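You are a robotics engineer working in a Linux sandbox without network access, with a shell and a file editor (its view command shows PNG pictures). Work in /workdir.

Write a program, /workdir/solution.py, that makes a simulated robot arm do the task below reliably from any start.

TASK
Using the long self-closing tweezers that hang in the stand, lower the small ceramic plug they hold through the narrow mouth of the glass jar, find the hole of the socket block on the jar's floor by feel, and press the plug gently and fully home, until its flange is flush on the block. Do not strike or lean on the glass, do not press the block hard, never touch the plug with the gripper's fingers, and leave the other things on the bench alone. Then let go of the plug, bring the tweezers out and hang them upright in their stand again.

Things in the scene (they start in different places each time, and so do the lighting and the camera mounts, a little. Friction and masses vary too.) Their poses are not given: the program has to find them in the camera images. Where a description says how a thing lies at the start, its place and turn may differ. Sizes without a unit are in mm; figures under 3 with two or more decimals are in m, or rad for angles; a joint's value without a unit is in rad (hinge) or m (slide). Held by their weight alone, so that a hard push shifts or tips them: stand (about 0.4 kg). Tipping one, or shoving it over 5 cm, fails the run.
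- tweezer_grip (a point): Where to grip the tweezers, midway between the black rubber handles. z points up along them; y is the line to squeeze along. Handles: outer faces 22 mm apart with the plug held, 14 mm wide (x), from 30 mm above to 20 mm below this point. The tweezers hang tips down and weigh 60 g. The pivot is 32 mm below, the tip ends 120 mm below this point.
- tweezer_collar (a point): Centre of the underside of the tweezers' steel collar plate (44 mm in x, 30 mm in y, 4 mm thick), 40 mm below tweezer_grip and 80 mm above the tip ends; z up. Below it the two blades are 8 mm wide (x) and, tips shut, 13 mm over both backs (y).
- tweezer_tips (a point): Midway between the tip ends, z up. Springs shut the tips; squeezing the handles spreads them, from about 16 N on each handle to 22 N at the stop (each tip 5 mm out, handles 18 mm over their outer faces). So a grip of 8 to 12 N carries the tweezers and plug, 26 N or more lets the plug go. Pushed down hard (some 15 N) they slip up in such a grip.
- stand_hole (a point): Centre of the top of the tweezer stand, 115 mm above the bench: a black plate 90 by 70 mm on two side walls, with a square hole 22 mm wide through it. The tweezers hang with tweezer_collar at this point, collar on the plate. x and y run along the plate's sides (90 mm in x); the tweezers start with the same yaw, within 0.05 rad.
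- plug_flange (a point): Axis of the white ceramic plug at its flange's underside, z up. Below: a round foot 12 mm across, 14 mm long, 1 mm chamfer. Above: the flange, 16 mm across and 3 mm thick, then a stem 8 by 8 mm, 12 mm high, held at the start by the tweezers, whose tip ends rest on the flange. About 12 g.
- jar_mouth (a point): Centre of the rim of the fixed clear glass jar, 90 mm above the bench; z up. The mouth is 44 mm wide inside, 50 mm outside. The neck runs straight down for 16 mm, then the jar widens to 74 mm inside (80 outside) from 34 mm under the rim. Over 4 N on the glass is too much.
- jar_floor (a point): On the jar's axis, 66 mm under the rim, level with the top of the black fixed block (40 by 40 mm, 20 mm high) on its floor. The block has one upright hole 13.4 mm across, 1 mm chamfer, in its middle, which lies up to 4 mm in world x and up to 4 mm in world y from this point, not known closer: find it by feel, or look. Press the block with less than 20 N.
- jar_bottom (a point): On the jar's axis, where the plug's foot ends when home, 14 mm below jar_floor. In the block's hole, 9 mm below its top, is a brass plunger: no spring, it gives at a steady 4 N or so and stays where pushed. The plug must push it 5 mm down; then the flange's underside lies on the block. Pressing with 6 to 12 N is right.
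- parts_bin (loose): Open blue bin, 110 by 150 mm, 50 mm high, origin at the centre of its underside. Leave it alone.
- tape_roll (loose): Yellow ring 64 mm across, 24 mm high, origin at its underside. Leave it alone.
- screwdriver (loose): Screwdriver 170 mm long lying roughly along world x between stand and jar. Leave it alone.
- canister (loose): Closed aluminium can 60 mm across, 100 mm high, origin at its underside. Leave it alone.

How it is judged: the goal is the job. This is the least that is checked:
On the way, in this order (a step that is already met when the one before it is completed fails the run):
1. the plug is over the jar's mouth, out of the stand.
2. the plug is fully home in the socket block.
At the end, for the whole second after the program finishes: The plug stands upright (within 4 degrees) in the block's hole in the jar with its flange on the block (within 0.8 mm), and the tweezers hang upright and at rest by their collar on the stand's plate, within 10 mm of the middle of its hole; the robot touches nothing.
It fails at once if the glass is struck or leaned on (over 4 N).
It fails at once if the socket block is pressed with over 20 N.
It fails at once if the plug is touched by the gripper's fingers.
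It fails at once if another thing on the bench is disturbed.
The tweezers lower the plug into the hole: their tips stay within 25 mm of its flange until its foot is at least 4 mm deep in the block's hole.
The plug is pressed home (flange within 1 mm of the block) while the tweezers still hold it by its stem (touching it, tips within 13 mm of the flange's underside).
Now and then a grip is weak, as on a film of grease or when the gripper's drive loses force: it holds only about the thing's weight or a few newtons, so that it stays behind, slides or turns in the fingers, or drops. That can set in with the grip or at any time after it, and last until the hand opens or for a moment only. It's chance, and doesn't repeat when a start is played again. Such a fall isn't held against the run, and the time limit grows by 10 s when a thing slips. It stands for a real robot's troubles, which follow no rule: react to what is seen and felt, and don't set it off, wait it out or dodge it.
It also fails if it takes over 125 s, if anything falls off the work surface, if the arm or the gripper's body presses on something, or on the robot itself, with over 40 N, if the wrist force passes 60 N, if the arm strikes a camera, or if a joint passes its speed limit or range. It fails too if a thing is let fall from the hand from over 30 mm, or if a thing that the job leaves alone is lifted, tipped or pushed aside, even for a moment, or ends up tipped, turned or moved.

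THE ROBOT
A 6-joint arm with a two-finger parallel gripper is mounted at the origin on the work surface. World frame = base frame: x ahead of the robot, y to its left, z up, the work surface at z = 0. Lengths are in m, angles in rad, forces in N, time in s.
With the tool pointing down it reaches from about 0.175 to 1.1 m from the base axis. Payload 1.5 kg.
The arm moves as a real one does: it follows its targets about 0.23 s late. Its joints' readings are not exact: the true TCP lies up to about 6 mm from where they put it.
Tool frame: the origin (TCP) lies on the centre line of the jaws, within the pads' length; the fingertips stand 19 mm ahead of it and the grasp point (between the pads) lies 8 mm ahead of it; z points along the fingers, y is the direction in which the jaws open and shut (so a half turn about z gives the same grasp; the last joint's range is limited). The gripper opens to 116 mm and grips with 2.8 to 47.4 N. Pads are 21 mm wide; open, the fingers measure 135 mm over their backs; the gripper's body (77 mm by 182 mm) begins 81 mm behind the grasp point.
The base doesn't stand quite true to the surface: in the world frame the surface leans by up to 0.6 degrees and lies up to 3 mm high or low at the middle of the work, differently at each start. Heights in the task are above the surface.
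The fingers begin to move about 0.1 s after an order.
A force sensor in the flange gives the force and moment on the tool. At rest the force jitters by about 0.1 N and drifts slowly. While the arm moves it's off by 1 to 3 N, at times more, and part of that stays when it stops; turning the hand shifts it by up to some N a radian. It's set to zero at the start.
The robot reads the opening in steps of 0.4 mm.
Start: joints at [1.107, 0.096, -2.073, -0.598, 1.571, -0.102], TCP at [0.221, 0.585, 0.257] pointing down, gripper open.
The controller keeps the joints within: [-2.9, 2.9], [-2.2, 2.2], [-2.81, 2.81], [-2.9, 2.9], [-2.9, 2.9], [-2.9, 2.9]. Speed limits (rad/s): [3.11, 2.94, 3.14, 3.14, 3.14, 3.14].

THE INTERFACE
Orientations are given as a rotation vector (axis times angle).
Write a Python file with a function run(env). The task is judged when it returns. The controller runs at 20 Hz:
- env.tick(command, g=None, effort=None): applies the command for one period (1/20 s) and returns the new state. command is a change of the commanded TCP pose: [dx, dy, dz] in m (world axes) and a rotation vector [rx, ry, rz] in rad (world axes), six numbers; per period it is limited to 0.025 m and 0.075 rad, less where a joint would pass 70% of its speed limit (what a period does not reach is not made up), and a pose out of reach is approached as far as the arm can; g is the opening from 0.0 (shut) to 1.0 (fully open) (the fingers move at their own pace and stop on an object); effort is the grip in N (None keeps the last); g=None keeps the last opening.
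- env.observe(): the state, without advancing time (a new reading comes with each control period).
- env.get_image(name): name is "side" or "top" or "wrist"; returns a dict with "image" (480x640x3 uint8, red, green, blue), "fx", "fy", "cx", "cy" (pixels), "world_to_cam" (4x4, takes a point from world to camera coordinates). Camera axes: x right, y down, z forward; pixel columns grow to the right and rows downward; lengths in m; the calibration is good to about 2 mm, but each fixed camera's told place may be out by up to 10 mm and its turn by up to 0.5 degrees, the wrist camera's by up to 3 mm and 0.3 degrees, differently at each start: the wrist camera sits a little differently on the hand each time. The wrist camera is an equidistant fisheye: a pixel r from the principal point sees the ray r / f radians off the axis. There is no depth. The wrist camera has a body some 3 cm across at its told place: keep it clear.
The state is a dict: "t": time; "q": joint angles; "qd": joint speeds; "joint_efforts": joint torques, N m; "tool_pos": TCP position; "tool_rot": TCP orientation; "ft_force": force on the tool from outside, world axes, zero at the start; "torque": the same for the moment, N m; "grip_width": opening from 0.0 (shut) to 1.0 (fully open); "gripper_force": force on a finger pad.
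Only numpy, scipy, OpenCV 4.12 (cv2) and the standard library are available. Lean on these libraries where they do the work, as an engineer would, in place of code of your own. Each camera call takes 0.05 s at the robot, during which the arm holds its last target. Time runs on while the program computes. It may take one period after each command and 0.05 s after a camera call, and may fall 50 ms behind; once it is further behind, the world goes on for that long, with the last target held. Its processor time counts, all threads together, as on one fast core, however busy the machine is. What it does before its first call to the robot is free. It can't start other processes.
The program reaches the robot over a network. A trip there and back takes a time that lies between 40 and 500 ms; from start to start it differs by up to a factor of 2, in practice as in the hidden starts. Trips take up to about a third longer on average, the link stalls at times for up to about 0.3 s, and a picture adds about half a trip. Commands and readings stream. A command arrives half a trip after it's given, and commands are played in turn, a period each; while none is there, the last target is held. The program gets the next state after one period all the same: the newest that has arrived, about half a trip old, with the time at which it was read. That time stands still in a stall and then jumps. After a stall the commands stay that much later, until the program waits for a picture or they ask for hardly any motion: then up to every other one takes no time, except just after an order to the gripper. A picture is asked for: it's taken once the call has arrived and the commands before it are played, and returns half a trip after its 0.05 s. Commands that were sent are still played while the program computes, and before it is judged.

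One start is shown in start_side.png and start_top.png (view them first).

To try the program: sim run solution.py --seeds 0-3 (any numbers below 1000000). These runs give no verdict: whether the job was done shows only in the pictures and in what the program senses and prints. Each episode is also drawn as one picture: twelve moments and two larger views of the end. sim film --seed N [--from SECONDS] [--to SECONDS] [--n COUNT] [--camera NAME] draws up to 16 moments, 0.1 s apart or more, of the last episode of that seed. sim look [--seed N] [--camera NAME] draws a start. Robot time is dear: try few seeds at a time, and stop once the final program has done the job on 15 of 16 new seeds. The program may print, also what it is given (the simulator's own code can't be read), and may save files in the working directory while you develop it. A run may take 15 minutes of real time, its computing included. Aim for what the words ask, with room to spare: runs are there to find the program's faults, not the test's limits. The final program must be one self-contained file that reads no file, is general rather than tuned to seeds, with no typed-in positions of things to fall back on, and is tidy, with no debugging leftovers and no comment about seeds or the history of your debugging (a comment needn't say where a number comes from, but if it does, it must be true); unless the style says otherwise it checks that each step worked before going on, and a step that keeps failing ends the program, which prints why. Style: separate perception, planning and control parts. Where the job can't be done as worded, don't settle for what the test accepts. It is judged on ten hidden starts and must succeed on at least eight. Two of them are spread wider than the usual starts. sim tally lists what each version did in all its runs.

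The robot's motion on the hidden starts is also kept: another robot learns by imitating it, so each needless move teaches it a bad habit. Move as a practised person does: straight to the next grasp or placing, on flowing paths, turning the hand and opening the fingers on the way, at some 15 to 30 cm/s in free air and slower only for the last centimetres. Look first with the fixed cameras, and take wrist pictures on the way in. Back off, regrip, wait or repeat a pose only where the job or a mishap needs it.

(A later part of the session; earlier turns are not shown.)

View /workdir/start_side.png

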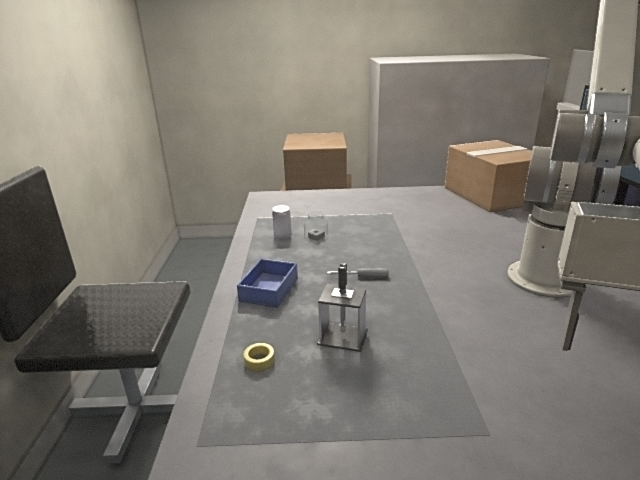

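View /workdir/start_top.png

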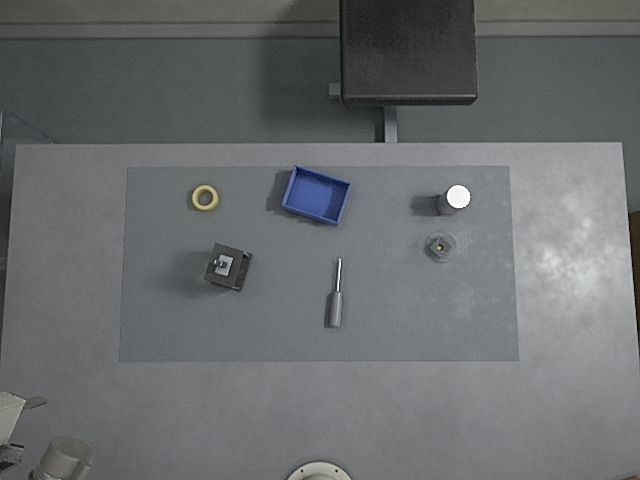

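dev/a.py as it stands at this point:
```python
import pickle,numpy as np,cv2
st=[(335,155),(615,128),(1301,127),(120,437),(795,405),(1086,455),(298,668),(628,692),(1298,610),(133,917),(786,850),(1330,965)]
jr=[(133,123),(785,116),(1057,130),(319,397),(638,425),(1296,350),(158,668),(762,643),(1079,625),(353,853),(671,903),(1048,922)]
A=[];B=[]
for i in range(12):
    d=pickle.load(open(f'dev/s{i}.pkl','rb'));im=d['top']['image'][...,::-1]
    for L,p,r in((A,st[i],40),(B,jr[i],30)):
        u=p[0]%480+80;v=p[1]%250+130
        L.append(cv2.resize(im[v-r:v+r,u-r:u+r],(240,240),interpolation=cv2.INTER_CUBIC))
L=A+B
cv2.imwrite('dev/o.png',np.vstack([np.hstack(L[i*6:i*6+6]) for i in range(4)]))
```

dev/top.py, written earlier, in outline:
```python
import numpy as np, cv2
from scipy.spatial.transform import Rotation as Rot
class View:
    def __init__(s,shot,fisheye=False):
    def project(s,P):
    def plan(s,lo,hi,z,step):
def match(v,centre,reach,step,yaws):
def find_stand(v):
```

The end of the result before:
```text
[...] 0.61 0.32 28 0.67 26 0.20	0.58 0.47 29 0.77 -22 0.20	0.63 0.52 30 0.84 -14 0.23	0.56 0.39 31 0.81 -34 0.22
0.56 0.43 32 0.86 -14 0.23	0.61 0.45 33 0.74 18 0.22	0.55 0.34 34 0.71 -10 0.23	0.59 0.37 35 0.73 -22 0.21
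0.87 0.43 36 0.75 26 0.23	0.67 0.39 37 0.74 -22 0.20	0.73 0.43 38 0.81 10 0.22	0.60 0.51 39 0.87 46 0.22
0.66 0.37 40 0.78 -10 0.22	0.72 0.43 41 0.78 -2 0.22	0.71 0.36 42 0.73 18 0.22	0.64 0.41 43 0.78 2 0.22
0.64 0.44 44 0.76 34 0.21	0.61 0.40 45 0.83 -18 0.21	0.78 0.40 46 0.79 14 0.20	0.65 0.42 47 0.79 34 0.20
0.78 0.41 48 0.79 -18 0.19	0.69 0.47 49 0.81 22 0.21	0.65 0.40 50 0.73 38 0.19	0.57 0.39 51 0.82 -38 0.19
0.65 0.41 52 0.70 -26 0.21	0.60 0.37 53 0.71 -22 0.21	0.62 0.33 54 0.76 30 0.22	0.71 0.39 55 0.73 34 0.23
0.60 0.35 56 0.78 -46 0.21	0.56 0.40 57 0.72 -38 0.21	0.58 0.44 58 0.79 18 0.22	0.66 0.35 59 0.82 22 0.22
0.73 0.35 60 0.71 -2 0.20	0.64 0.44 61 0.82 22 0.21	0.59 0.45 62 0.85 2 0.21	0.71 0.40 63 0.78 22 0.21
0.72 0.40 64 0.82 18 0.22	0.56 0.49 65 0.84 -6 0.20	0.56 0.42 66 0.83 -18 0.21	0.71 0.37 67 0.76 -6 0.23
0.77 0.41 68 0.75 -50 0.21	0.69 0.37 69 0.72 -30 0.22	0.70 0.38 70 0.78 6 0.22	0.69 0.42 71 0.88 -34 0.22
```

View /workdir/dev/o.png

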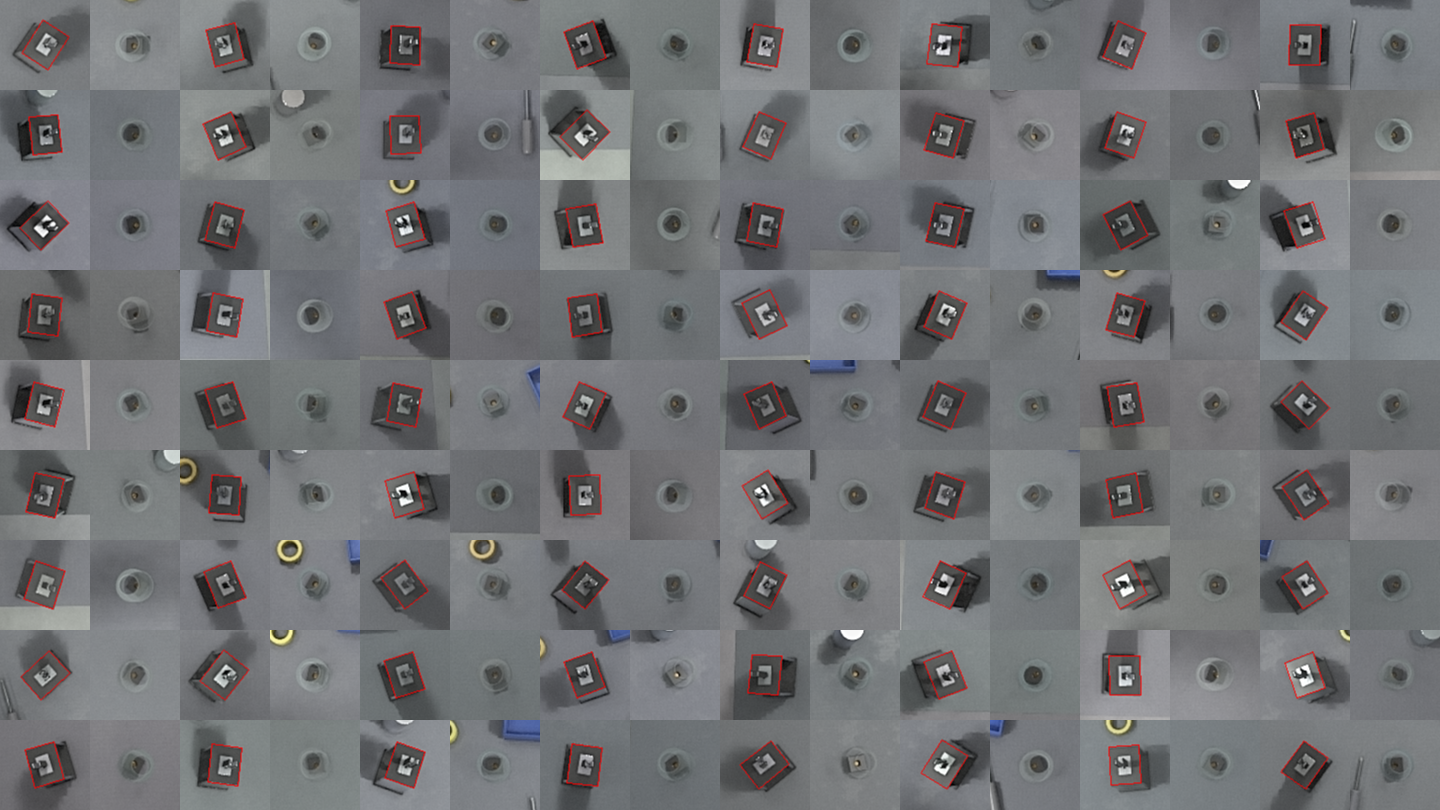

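```bash
cd /workdir; sed '/^if __name__/,$d' dev/top.py > dev/probe1.py; cat >> dev/probe1.py <<'E'
import pickle,time
def down(yaw): return Rot.from_euler('z',yaw)*Rot.from_euler('x',np.pi)
def run(env):
    log=[];pics={}
    s=env.observe(); st={'p':s['tool_pos'].copy(),'R':Rot.from_rotvec(s['tool_rot'])}
    def tick(p,R,g=None,e=None):
        s=env.tick(np.r_[p-st['p'],(R*st['R'].inv()).as_rotvec()],g,e); st['p']=p.copy();st['R']=R; log.append(dict(s,cmd=p.copy(),g=g)); return s
    def move(p,R,T,g=None,e=None):
        p0,R0=st['p'],st['R'];n=int(T*20);rv=(R*R0.inv()).as_rotvec()
        for k in range(1,n+1):
            a=k/n;a=a*a*(3-2*a); tick(p0+a*(p-p0),Rot.from_rotvec(a*rv)*R0,g,e)
    def wait(T,g=None,e=None): move(st['p'],st['R'],T,g,e)
    def pic(n):
        pics[n]=env.get_image('wrist'); pics[n]['s']=env.observe(); return View(pics[n],True)
    pics['top']=env.get_image('top'); v=View(pics['top']); m,yaw,p=find_stand(v); jar=find_jar(v,p)[0][1]
    print(yaw,p,jar)
    R=down(yaw)
    move(p+[0,0,.12],R,2.5,.5); v=pic('moving'); wait(.6); v=pic('above')
    m,yaw,p=match(v,p,.03,.0007,yaw+np.radians(np.arange(-6,6,1))); print(m,yaw,p); R=down(yaw)
    move(p+[0,0,.048],R,1,.5); wait(.6); v=pic('around')
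    m,yaw,p=match(v,p,.01,.0005,yaw+np.radians(np.arange(-2,2,.5))); print(m,yaw,p)
    move(p+[0,0,.048],R,.5,.5);wait(1.5,0.,10); pic('gripped')
    move(p+[0,0,.098],R,1.5); pic('half'); move(p+[0,0,.168],R,3); wait(.5); pic('lifted')
    h=jar.copy();h[2]=.26
    x=R.apply([1,0,0])
    move(h-.03*x,R,2.5);wait(.6);pic('jar30')
    move(h,R,.6);wait(.6);pic('jar0')
    pickle.dump((log,pics),open('/workdir/dev/last.pkl','wb'))
E
sim run dev/probe1.py --seeds 1; mv dev/last.pkl dev/q1.pkl
cat > dev/show.py <<'E'
import pickle,sys,cv2,numpy as np
log,pics=pickle.load(open(sys.argv[1],'rb'))
I=[cv2.resize(p['image'][90:400,165:505,::-1],None,fx=1.35,fy=1.35,interpolation=cv2.INTER_CUBIC) for n,p in pics.items() if n!='top']
while len(I)%4: I.append(I[0]*0)
cv2.imwrite('dev/o.png',np.vstack([np.hstack(I[i:i+4]) for i in range(0,len(I),4)]))
E
python3 dev/show.py dev/q1.pkl
```

View /workdir/dev/o.png

```text
seed 1: ran (21.28 s, 0.17 s of it while the program computed)
  peaks (forces smoothed over 0.04 s; joint_speed as a share of its limit): {'wrist_N': 1.06, 'joint_speed': 0.16}
  printed:
    0.58 0.42 0.24434609527920614 [0.58977512 0.25076195 0.115     ] [ 0.61  -0.162  0.02 ]
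    0.00 0.6780841946601868 0.24434609527920614 [0.59384488 0.2431195  0.115     ]
    0.00 0.4933446943759918 0.20943951023931956 [0.59276278 0.24340066 0.115     ]
seed 1 drawn, picture: /workdir/pics/film_14_1.png
1 run
```

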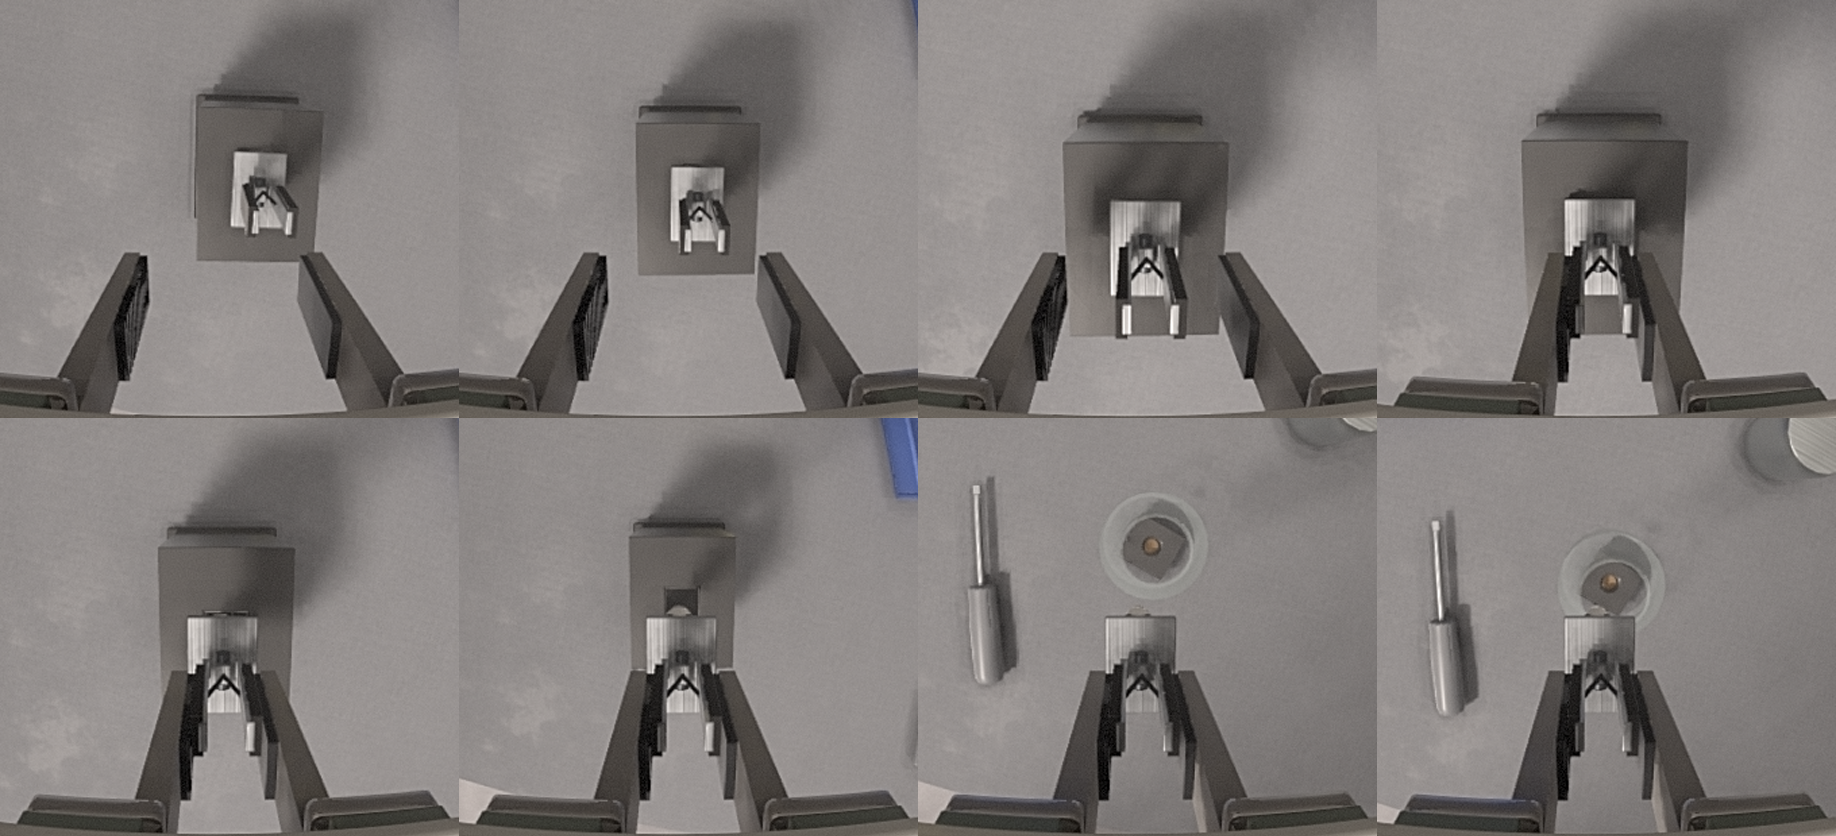

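```bash
cd /workdir; cat > dev/a.py <<'E'
import pickle,sys,cv2,numpy as np
np.set_printoptions(precision=2,suppress=True,linewidth=150)
log,pics=pickle.load(open('dev/q1.pkl','rb'))
z=lambda n,y,x,h,w,k:cv2.resize(pics[n]['image'][y:y+h,x:x+w,::-1],None,fx=k,fy=k,interpolation=cv2.INTER_CUBIC)
cv2.imwrite('dev/o.png',np.vstack([np.hstack([z('around',220,215,170,230,4),z('lifted',190,275,170,115,4)]),np.hstack([z('jar30',135,285,115,115,6),z('jar0',150,285,115,115,6)])]))
for s in log[::5]: print('%.2f'%s['t'],s['cmd']*1000,(s['tool_pos']-s['cmd'])*1000,s['ft_force'],'%.1f %.1f'%(s['grip_width']*116,s['gripper_force']))
E
python3 dev/a.py
```

View /workdir/dev/o.png

```text
0.43 [221.48 583.74 256.66] [-0.44  0.4   0.03] [-0.09  0.04 -0.21] 116.1 0.0
0.67 [235.7  570.88 255.83] [-14.66  13.25   0.87] [-0.13  0.1   0.03] 116.1 0.0
0.95 [266.73 542.83 254.  ] [-44.05  40.67   2.79] [-0.49  0.59 -0.45] 94.2 0.0
1.16 [310.15 503.57 251.45] [-73.34  69.55   6.98] [-1.33 -0.19 -0.92] 67.1 0.0
1.45 [361.54 457.11 248.42] [-89.68  82.4    6.36] [ 0.52  0.98 -0.62] 58.0 0.0
1.68 [416.47 407.45 245.19] [-105.7    97.18    7.45] [-2.91  0.5   0.3 ] 58.0 0.0
1.94 [470.51 358.59 242.01] [-105.57   97.15    7.45] [-0.2   1.05 -0.61] 58.0 0.0
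2.19 [519.24 314.53 239.15] [-100.27   91.73    9.49] [-1.31  1.15 -0.56] 58.0 0.0
2.41 [558.24 279.28 236.86] [-97.69  83.05   5.22] [-3.64 -1.74  0.54] 58.0 0.0
2.70 [583.07 256.82 235.39] [-67.    55.43   3.76] [-4.48 -2.05  0.99] 58.0 0.0
3.38 [589.78 250.76 235.  ] [-1.9   2.15  0.76] [-5.69 -1.08 -0.19] 58.0 0.0
3.62 [589.78 250.76 235.  ] [-0.35  1.07  0.92] [-5.35 -0.49 -0.38] 58.0 0.0
3.88 [589.78 250.76 235.  ] [0.1  0.69 0.89] [-5.67  0.01 -0.46] 58.0 0.0
4.61 [590.2  249.97 227.51] [-0.14  1.19  8.33] [-5.84 -0.2  -0.56] 58.0 0.0
4.87 [591.51 247.51 204.38] [-1.47  3.65 31.04] [-5.44 -0.48  0.05] 58.0 0.0
5.09 [592.97 244.77 178.55] [ 0.7   6.51 52.67] [-5.84 -0.49  0.87] 58.0 0.0
5.36 [593.82 243.17 163.52] [-0.94  4.95 42.41] [-5.64 -1.69  0.11] 58.0 0.0
5.62 [593.84 243.12 163.  ] [-0.62  1.97 15.94] [-6.09 -0.38  0.05] 58.0 0.0
5.87 [593.84 243.12 163.  ] [-0.08  0.59  3.23] [-5.41 -0.78 -0.04] 58.0 0.0
6.51 [593.73 243.15 163.  ] [0.35 0.35 0.89] [-5.71 -0.68  0.19] 58.0 0.0
6.78 [593.   243.34 163.  ] [1.08 0.15 0.82] [-5.79 -0.66  0.14] 58.0 0.0
7.02 [592.76 243.4  163.  ] [1.07 0.02 0.59] [-5.36 -0.64  0.35] 58.0 0.0
7.28 [592.76 243.4  163.  ] [ 0.33 -0.19 -0.08] [-5.56 -1.08  0.02] 58.0 0.0
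7.53 [592.76 243.4  163.  ] [ 0.43 -0.17 -0.02] [-5.88 -0.8   0.09] 30.9 0.0
7.76 [592.76 243.4  163.  ] [ 0.42 -0.17 -0.03] [-5.63 -0.92  0.37] 21.9 10.0
8.03 [592.76 243.4  163.  ] [ 0.41 -0.16 -0.04] [-5.64 -0.93  0.56] 21.9 10.0
8.26 [592.76 243.4  163.  ] [ 0.42 -0.16 -0.02] [-5.7  -0.91  0.57] 21.9 10.0
8.97 [592.76 243.4  163.64] [ 0.57 -0.13  0.26] [-5.71 -0.72 -0.48] 21.9 10.0
9.20 [592.76 243.4  169.9 ] [ 0.57 -0.13 -6.01] [-5.81 -0.63 -0.69] 21.9 10.0
9.46 [592.76 243.4  180.6 ] [  0.77  -0.06 -15.55] [-5.63 -0.66 -1.32] 21.9 10.0
9.72 [592.76 243.4  192.97] [ -1.59  -0.21 -23.35] [-5.36 -0.67 -0.66] 21.9 10.0
9.95 [592.76 243.4  204.23] [ -2.51  -0.26 -25.78] [-5.66 -0.91 -1.51] 21.9 10.0
10.21 [592.76 243.4  211.6 ] [ -0.11   0.46 -18.66] [-5.3  -1.1  -0.48] 21.9 10.0
10.90 [592.76 243.4  213.23] [0.14 0.54 0.05] [-5.14 -0.66 -0.64] 21.9 10.0
11.15 [592.76 243.4  215.64] [ 0.07  0.52 -2.09] [-5.26 -0.68 -1.25] 21.9 10.0
11.38 [592.76 243.4  220.28] [ 0.08  0.52 -6.12] [-4.93 -0.67 -0.89] 21.9 10.0
11.65 [592.76 243.4  226.67] [ 0.13  0.53 -9.52] [-5.54 -1.14 -1.04] 21.9 10.0
11.90 [592.76 243.4  234.33] [  0.13   0.53 -12.42] [-5.65 -0.58 -0.47] 21.9 10.0
12.12 [592.76 243.4  242.77] [  0.15   0.53 -15.29] [-5.29 -0.51 -1.22] 21.9 10.0
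12.39 [592.76 243.4  251.49] [  0.16   0.54 -15.63] [-5.2  -1.14 -1.01] 21.9 10.0
12.63 [592.76 243.4  260.03] [  0.17   0.54 -16.05] [-5.71 -0.58 -0.23] 21.9 10.0
12.90 [592.76 243.4  267.88] [  0.08   0.61 -15.83] [-4.54 -0.44 -1.01] 21.9 10.0
13.14 [592.76 243.4  274.57] [  0.14   0.62 -14.55] [-5.57 -0.22 -0.37] 21.9 10.0
13.41 [592.76 243.4  279.6 ] [  0.16   0.63 -11.18] [-5.71 -1.15 -1.15] 21.9 10.0
13.64 [592.76 243.4  282.49] [ 0.15  0.64 -7.85] [-5.38 -0.79 -1.32] 21.9 10.0
13.89 [592.76 243.4  283.  ] [ 0.14  0.63 -3.21] [-5.6  -1.01 -1.31] 21.9 10.0
14.16 [592.76 243.4  283.  ] [ 0.15  0.64 -0.03] [-5.47 -0.51 -0.49] 21.9 10.0
14.82 [592.71 241.47 282.89] [0.16 2.55 0.86] [-5.61 -0.84 -0.83] 21.9 10.0
15.07 [592.13 221.4  281.77] [ 0.76 22.62  2.02] [-5.59 -0.55 -0.89] 21.9 10.0
15.30 [591.04 183.5  279.66] [ 2.66 58.51  5.55] [-6.1   0.08 -1.53] 21.9 10.0
15.53 [589.58 132.73 276.83] [ 4.54 91.37  8.67] [-5.83  0.27 -0.59] 21.9 10.0
15.83 [587.89  74.03 273.56] [  3.37 105.65   6.82] [-5.49 -1.15 -1.07] 21.9 10.0
16.08 [586.12  12.36 270.12] [  4.13 122.2    7.75] [-6.24 -1.68 -1.83] 21.9 10.0
16.33 [584.4  -47.32 266.8 ] [  4.25 124.71   7.91] [-5.39 -0.72  0.06] 21.9 10.0
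16.55 [ 582.88 -100.08  263.86] [  4.2  124.63   7.91] [-5.89 -1.01 -1.58] 21.9 10.0
16.82 [ 581.71 -140.95  261.58] [ 3.24 99.84  8.38] [-5.42  0.26 -1.82] 21.9 10.0
17.05 [ 581.01 -164.98  260.24] [-0.1  76.21  6.39] [-5.34 -0.67 -0.89] 21.9 10.0
17.32 [ 580.89 -169.26  260.  ] [-1.34 34.16  2.05] [-5.69 -1.45 -2.06] 21.9 10.0
17.52 [ 580.89 -169.26  260.  ] [ 0.07 12.62  1.38] [-5.   -0.73 -0.96] 21.9 10.0
17.82 [ 580.89 -169.26  260.  ] [0.1  1.55 0.78] [-5.49 -0.18 -0.63] 21.9 10.0
18.52 [ 591.84 -166.53  260.  ] [-10.75  -2.31   0.79] [-5.61 -0.7  -0.45] 21.9 10.0
18.74 [ 607.84 -162.54  260.  ] [-25.82  -6.68   0.81] [-5.94 -0.87 -0.62] 21.9 10.0
18.99 [ 610. -162.  260.] [-18.14  -7.28   1.11] [-6.2  -0.69 -0.97] 21.9 10.0
19.25 [ 610. -162.  260.] [-2.98 -1.56  1.39] [-4.91 -0.99 -0.32] 21.9 10.0
```

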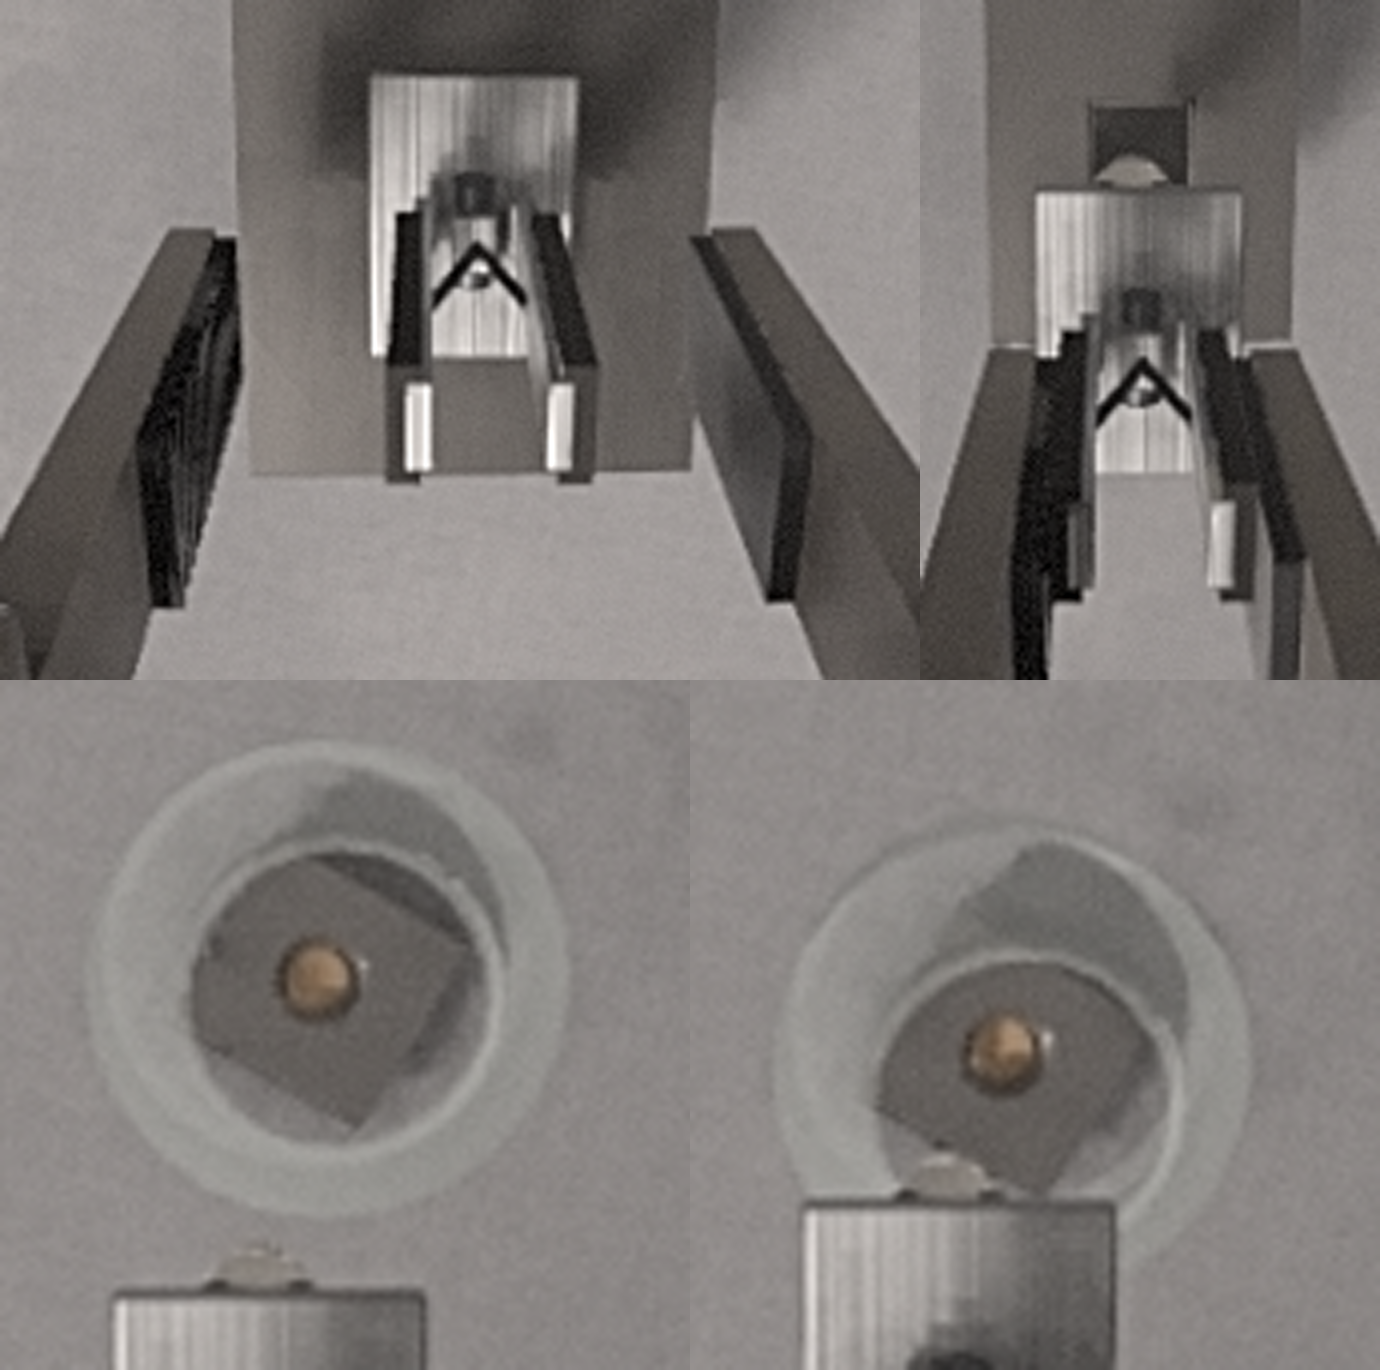

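```bash
cd /workdir; cat > dev/a.py <<'E'
import pickle,sys,cv2,numpy as np
sys.path.insert(0,'dev');from top import *
I=[]
for i in range(6):
    d=pickle.load(open(f'dev/s{i}.pkl','rb'));s=d['s'];v=View(d['wrist'],True);R=Rot.from_rotvec(s['tool_rot'])
    for sg in(-1,1):
        y,z=np.meshgrid(np.arange(50,80,.125)*sg,np.arange(28,-32,-.125))
        P=R.apply(np.dstack([0*y+10.5,y,z]).reshape(-1,3)/1000)+s['tool_pos']
        im=cv2.remap(v.rgb[...,::-1].copy(),v.project(P).reshape(*y.shape,2).astype(np.float32),None,cv2.INTER_CUBIC)
        for yy in(58,67.5): im[::8,int((yy-50)*8)]=(0,0,255)
        im[72,::8]=(0,0,255)
        I.append(im)
cv2.imwrite('dev/o.png',np.vstack([np.hstack(I[:6]),np.hstack(I[6:])]))
E
python3 dev/a.py
```

View /workdir/dev/o.png

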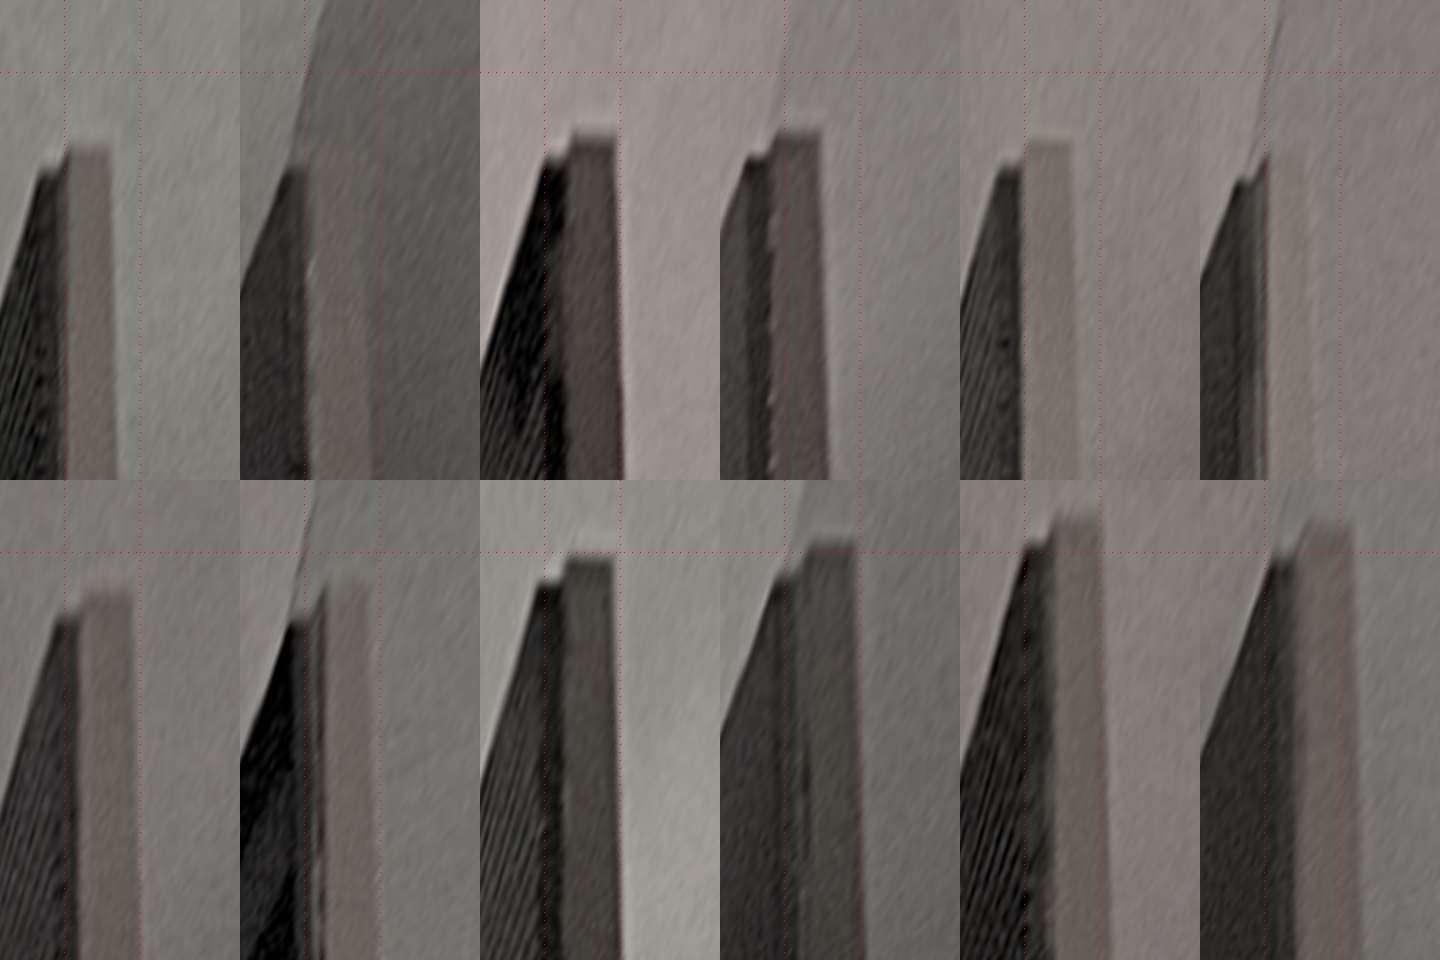

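```bash
cd /workdir; cat > dev/fit.py <<'E'
import sys;sys.path.insert(0,'dev')
from top import *
from scipy.optimize import least_squares
from scipy.ndimage import map_coordinates
import itertools,pickle
np.set_printoptions(precision=2,suppress=True,linewidth=150)
MM=1e-3
def seg(a,b,toward,pol,n=10):
    P=np.linspace(a,b,n)*MM; t=(np.array(b,float)-a);t/=np.linalg.norm(t)
    return np.c_[P,np.tile(t,(n,1)),np.tile(toward,(n,1)),np.full(n,pol)]
def normals(v,place,x,E):
    p=v.project(place(x,E[:,:3]));t=v.project(place(x,E[:,:3]+MM*E[:,3:6]))-p;o=v.project(place(x,E[:,:3]+MM*E[:,6:9]))-p
    n=t[:,::-1]*[1,-1];n/=np.linalg.norm(n,axis=1)[:,None];n*=np.sign((n*o).sum(1))[:,None]
    return p,n
def fit(v,g,E,place,x0,sig,reaches=(4,2,1.5),start=None):
    x=np.array(x0 if start is None else start,float)
    for r in reaches:
        p,n=normals(v,place,x,E); s=np.arange(-r-.5,r+.51,.25)
        q=p[:,None]+s[None,:,None]*n[:,None]
        pr=map_coordinates(g,[q[...,1],q[...,0]],order=1,mode='nearest')
        d=pr[:,4:]-pr[:,:-4]; d=np.where(E[:,9:]==0,abs(d),d*E[:,9:]); s=s[2:-2]
        k=d.argmax(1);m=d.max(1);w=np.clip(d-.6*m[:,None],0,None)*(abs(s[None]-s[k][:,None])<=1)
        off=(w*s).sum(1)/(w.sum(1)+1e-9); wt=np.clip(m/8,0,1)*(k>0)*(k<len(s)-1)
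        tgt=p+off[:,None]*n
        res=lambda x:((v.project(place(x,E[:,:3]))-tgt)*n).sum(1)
        x=least_squares(lambda x:np.r_[res(x)*wt,.5*(x-x0)/sig],x,loss='soft_l1',f_scale=.3,x_scale=sig,max_nfev=8).x
    e=res(x)
    return x,np.mean((abs(e)<.7)&(wt>.4)),e,tgt
def pads(hw=58,zt=19,x0=10.5):
    return np.vstack([e for s in(-1,1) for e in(seg([-9,s*hw,zt],[9,s*hw,zt],[0,0,1],1,12),seg([-x0,s*hw,zt-2],[-x0,s*hw,-20],[-1,0,0],1,12),seg([x0,s*(hw+.7),zt],[x0,s*(hw+2.2),zt],[0,0,1],1,4))])
def gray(v): return cv2.GaussianBlur(v.rgb.astype(np.float32).mean(2),(0,0),.7)
def draw(v,p,tgt,k=5,size=None):
    c=(p.min(0)+p.max(0))/2; w,h=size
    o=(c-[w/2,h/2]).astype(int)
    im=cv2.resize(v.rgb[o[1]:o[1]+h,o[0]:o[0]+w,::-1],None,fx=k,fy=k,interpolation=cv2.INTER_CUBIC)
    for q,col in((tgt,(0,255,0)),(p,(0,0,255))):
        for a in q: cv2.circle(im,tuple(((a-o+.5)*k).astype(int).tolist()),1,col,-1)
    return im
if __name__=='__main__':
  I=[];X=[];Es=[]
  for i in range(12):
    d=pickle.load(open(f'dev/s{i}.pkl','rb'));s=d['s'];v=View(d['wrist'],True);R=Rot.from_rotvec(s['tool_rot']).as_matrix()
    place=lambda x,P:(P+x)@R.T+s['tool_pos']
    E=pads();g=gray(v);p,n=normals(v,place,np.zeros(3),E)
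    G=np.array(list(itertools.product(np.arange(-6,6.1,.6),np.arange(-5,5.1,.6),np.arange(-6,6.1,2))))*MM
    q=v.project(place(G[:,None],E[None,:,:3])); sm=lambda q:map_coordinates(g,[q[...,1],q[...,0]],order=1)
    st=G[np.tanh((sm(q+1.5*n)-sm(q-1.5*n))/40).sum(1).argmax()]
    x,ok,e,tgt=fit(v,g,E,place,np.zeros(3),np.full(3,3*MM),(2,1.5),st);print(i,x*1000,ok);X.append(x);Es.append(e)
    I.append(draw(v,v.project(place(x,E[:,:3])),tgt,2,(320,110)))
  print(np.mean(X,0)*1000,np.std(X,0)*1000,np.median(Es,0))
  cv2.imwrite('dev/o.png',np.vstack([np.hstack(I[i:i+2]) for i in range(0,12,2)]))
E
python3 dev/fit.py
```

View /workdir/dev/o.png

```text
0 [-1.47  0.68 -3.52] 0.8571428571428571
1 [-1.01 -2.15 -3.3 ] 0.8571428571428571
2 [-2.06  0.4  -2.38] 0.8571428571428571
3 [ 0.38 -0.03 -4.19] 0.8392857142857143
4 [ 0.88 -0.03 -0.52] 0.8571428571428571
5 [ 2.26  0.59 -1.6 ] 0.8571428571428571
6 [ 0.05  0.77 -5.02] 0.8571428571428571
7 [ 0.11 -0.77 -3.72] 0.8571428571428571
8 [-0.59 -1.06 -3.56] 0.8214285714285714
9 [ 0.2   1.17 -3.41] 0.8571428571428571
10 [-1.47 -2.06 -1.34] 0.8571428571428571
11 [-2.13  0.97 -1.99] 0.8392857142857143
[-0.4  -0.13 -2.88] [1.24 1.09 1.26] [ 0.23  0.18  0.08 -0.    0.07  0.13  0.04  0.02  0.02  0.05  0.21  0.2  -0.26 -0.18 -0.18 -0.04  0.03 -0.03 -0.24 -0.36 -0.14 -0.05  0.13  0.13
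  1.91  1.91  1.91  1.85 -0.1  -0.13 -0.12 -0.2  -0.12  0.02 -0.02 -0.01 -0.06  0.01 -0.08  0.06  0.06  0.07  0.08  0.07  0.06  0.04  0.14  0.15
  0.13  0.12  0.05  0.16  1.89  1.89  1.85  1.72]
```

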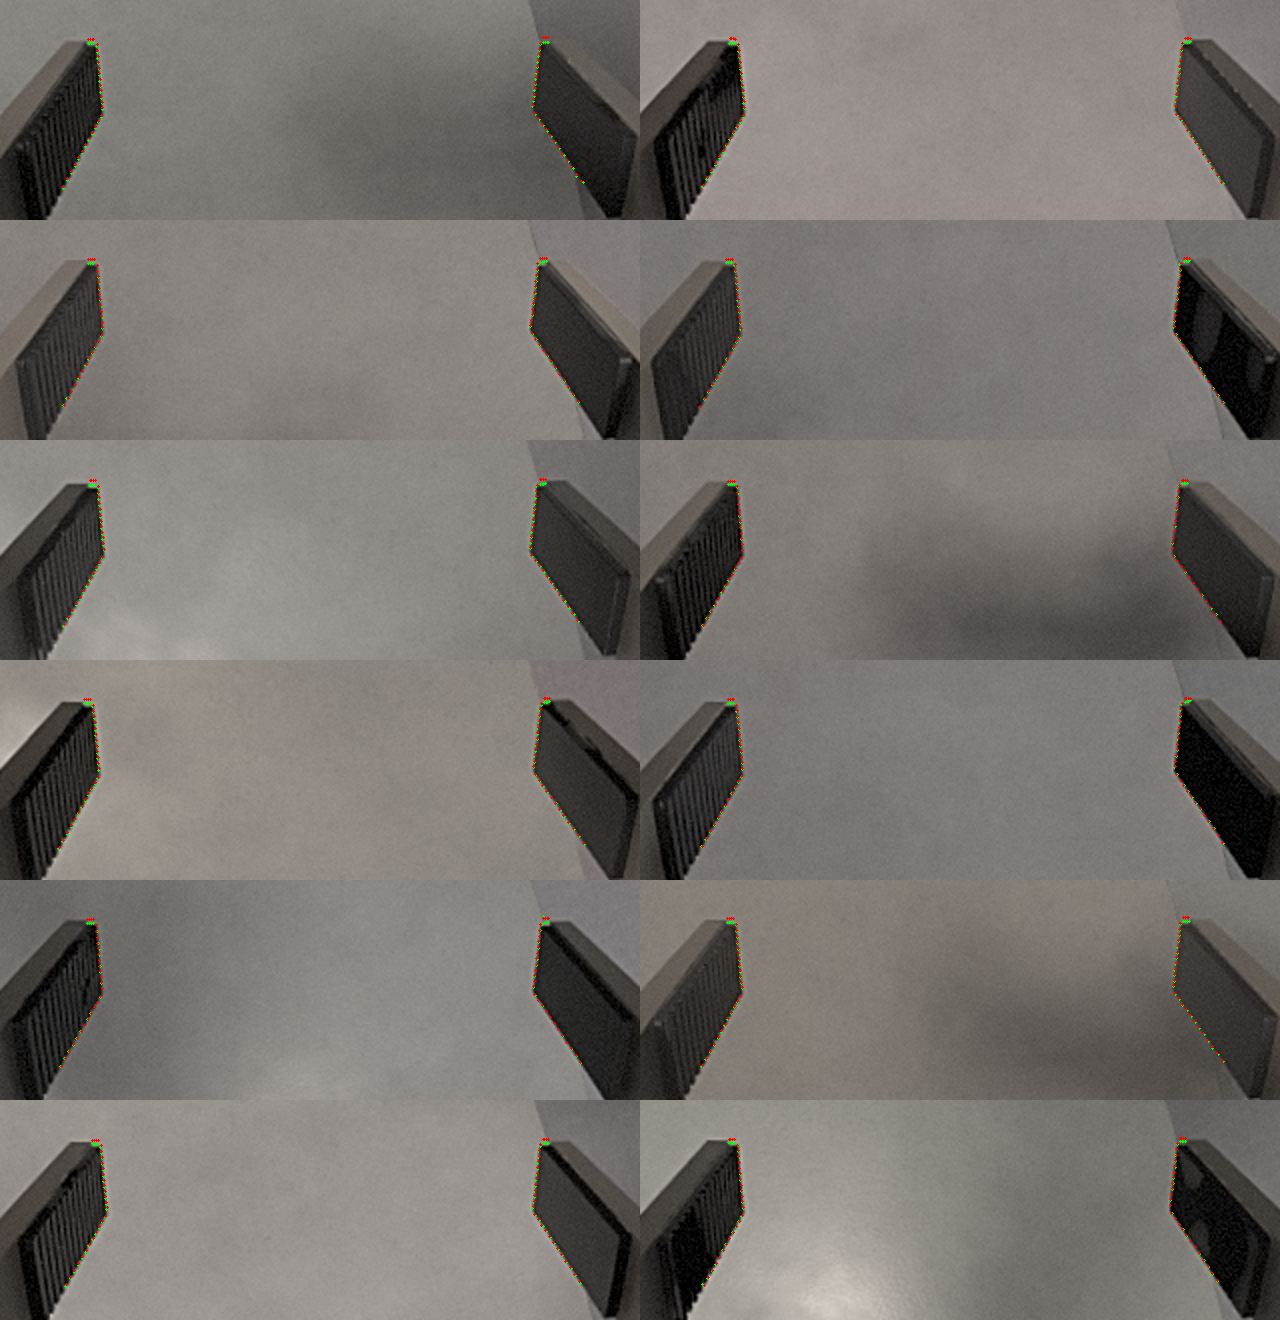

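```bash
cd /workdir; cat > dev/fit2.py <<'E'
from fit import *
log,pics=pickle.load(open('dev/q1.pkl','rb'))
CAM=np.linalg.inv(pickle.load(open('dev/s0.pkl','rb'))['wrist']['world_to_cam']);s=pickle.load(open('dev/s0.pkl','rb'))['s']
T=np.eye(4);T[:3,:3]=Rot.from_rotvec(s['tool_rot']).as_matrix();T[:3,3]=s['tool_pos'];CAM=np.linalg.inv(T)@CAM
print(repr(np.array(CAM)*1000), Rot.from_matrix(CAM[:3,:3]).as_rotvec()*1000)
def rect(hx,hy,z,pol,n=12,m=2):
    return np.vstack([e for s in(-1,1) for e in(seg([s*hx,m-hy,z],[s*hx,hy-m,z],[-s,0,0],pol,n),seg([m-hx,s*hy,z],[hx-m,s*hy,z],[0,-s,0],pol,n))])
rz=lambda a:Rot.from_euler('z',a).as_matrix()
I=[]
for n in('moving','above','around','gripped'):
    v=View(pics[n],True);g=gray(v)
    _,yaw,p=match(v,np.array([.59,.245,.115]),.02,.0007,.24+np.radians(np.arange(-6,7,2)))
    E=rect(45,35,0,0);pl=lambda x,P:P@rz(x[3]).T+x[:3]
    x,ok,e,tgt=fit(v,g,E,pl,np.r_[p,yaw],np.array([.01,.01,.01,.1]));print(n,x*1000,ok)
    E2=rect(22,15,4,1)
    x2,ok,e,tgt2=fit(v,g,E2,pl,x,np.array([.01,.01,.01,.1]));print('   collar',x2*1000,ok)
    I.append(draw(v,v.project(np.r_[pl(x,E[:,:3]),pl(x2,E2[:,:3])]),np.r_[tgt,tgt2],3,(140,160)))
for n in('gripped','half','lifted','jar30','jar0'):
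    v=View(pics[n],True);g=gray(v);v.T=np.linalg.inv(CAM@np.eye(4));F=np.diag([1,-1,-1,1]);v.T=v.T@F
    E2=np.vstack([seg([22,-13,4],[22,13,4],[-1,0,0],1,14),seg([20,15,4],[5,15,4],[0,-1,0],1),seg([20,-15,4],[5,-15,4],[0,1,0],1),seg([-22,-4,4],[-22,4,4],[1,0,0],1)])
    x2,ok,e,tgt2=fit(v,g,E2,pl,np.array([0,0.002,-.048,0]),np.array([.01,.01,.01,.1]));print(n,'   collar',x2*1000,ok)
    a=np.linspace(-.8,.8,15);E=np.c_[8*MM*np.cos(a),8*MM*np.sin(a),0*a,-np.sin(a),np.cos(a),0*a,-np.cos(a),-np.sin(a),0*a,1+0*a]
    x,ok,e,tgt=fit(v,g,E,lambda x,P:P+x,x2[:3]-[0,0,.083],np.array([.003,.003,.0001]));print('   plug',x*1000,ok)
    if n!='gripped':I.append(draw(v,v.project(np.r_[E[:,:3]+x,pl(x2,E2[:,:3])]),np.r_[tgt,tgt2],4,(105,120)))
for n in('jar30','jar0'):
    v=View(pics[n],True);im,P=v.plan((.57,-.2),(.65,-.12),.020,.0004)
    w=cv2.GaussianBlur((im[...,0]-im[...,2])/(im.sum(2)+30),(0,0),2);m=w>(w.max()+np.median(w))/2;print(P[m].mean(0)*1000,np.sqrt(m.sum()/np.pi)*.4)
cv2.imwrite('dev/o.png',np.vstack([np.hstack(I[:4]),np.hstack(I[4:])]))
E
python3 dev/fit2.py
```

View /workdir/dev/o.png

```text
array([[  -0.69, -969.1 , -246.65,   72.65],
       [1000.  ,   -0.62,   -0.35,   -6.53],
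       [   0.19, -246.65,  969.1 , -161.68],
       [   0.  ,    0.  ,    0.  , 1000.  ]]) [-195.45 -195.88 1562.59]
0.00 moving [595.77 244.08 119.25 251.15] 0.6458333333333334
   collar [593.76 243.56 113.56 229.64] 0.8333333333333334
0.00 above [595.37 243.8  118.27 246.83] 0.8958333333333334
   collar [593.36 243.62 112.82 233.98] 0.8125
0.00 around [596.43 244.06 119.39 244.71] 0.8125
   collar [593.52 243.67 114.02 236.28] 0.8333333333333334
0.00 gripped [595.7  243.74 118.21 248.98] 0.6041666666666666
   collar [593.44 245.47 115.41 245.2 ] 0.6875
gripped    collar [  0.53   2.09 -48.51   3.98] 1.0
   plug [   0.54    2.08 -131.51] 0.0
half    collar [ -0.     2.13 -50.14   9.43] 0.8181818181818182
   plug [  -2.52    4.9  -133.14] 0.6
lifted    collar [ -0.68   2.36 -51.6   -8.35] 0.9318181818181818
   plug [  -0.24    1.91 -134.6 ] 1.0
jar30    collar [ -1.12   2.52 -53.19 -13.61] 0.9090909090909091
   plug [  -0.88    3.58 -136.19] 0.13333333333333333
jar0    collar [ -1.15   2.53 -53.22 -14.  ] 0.8409090909090909
   plug [  -0.04    2.8  -136.22] 0.8
[ 617.05 -170.24   20.  ] 6.564025151828557
[ 617.26 -170.47   20.  ] 6.37509264779316
```

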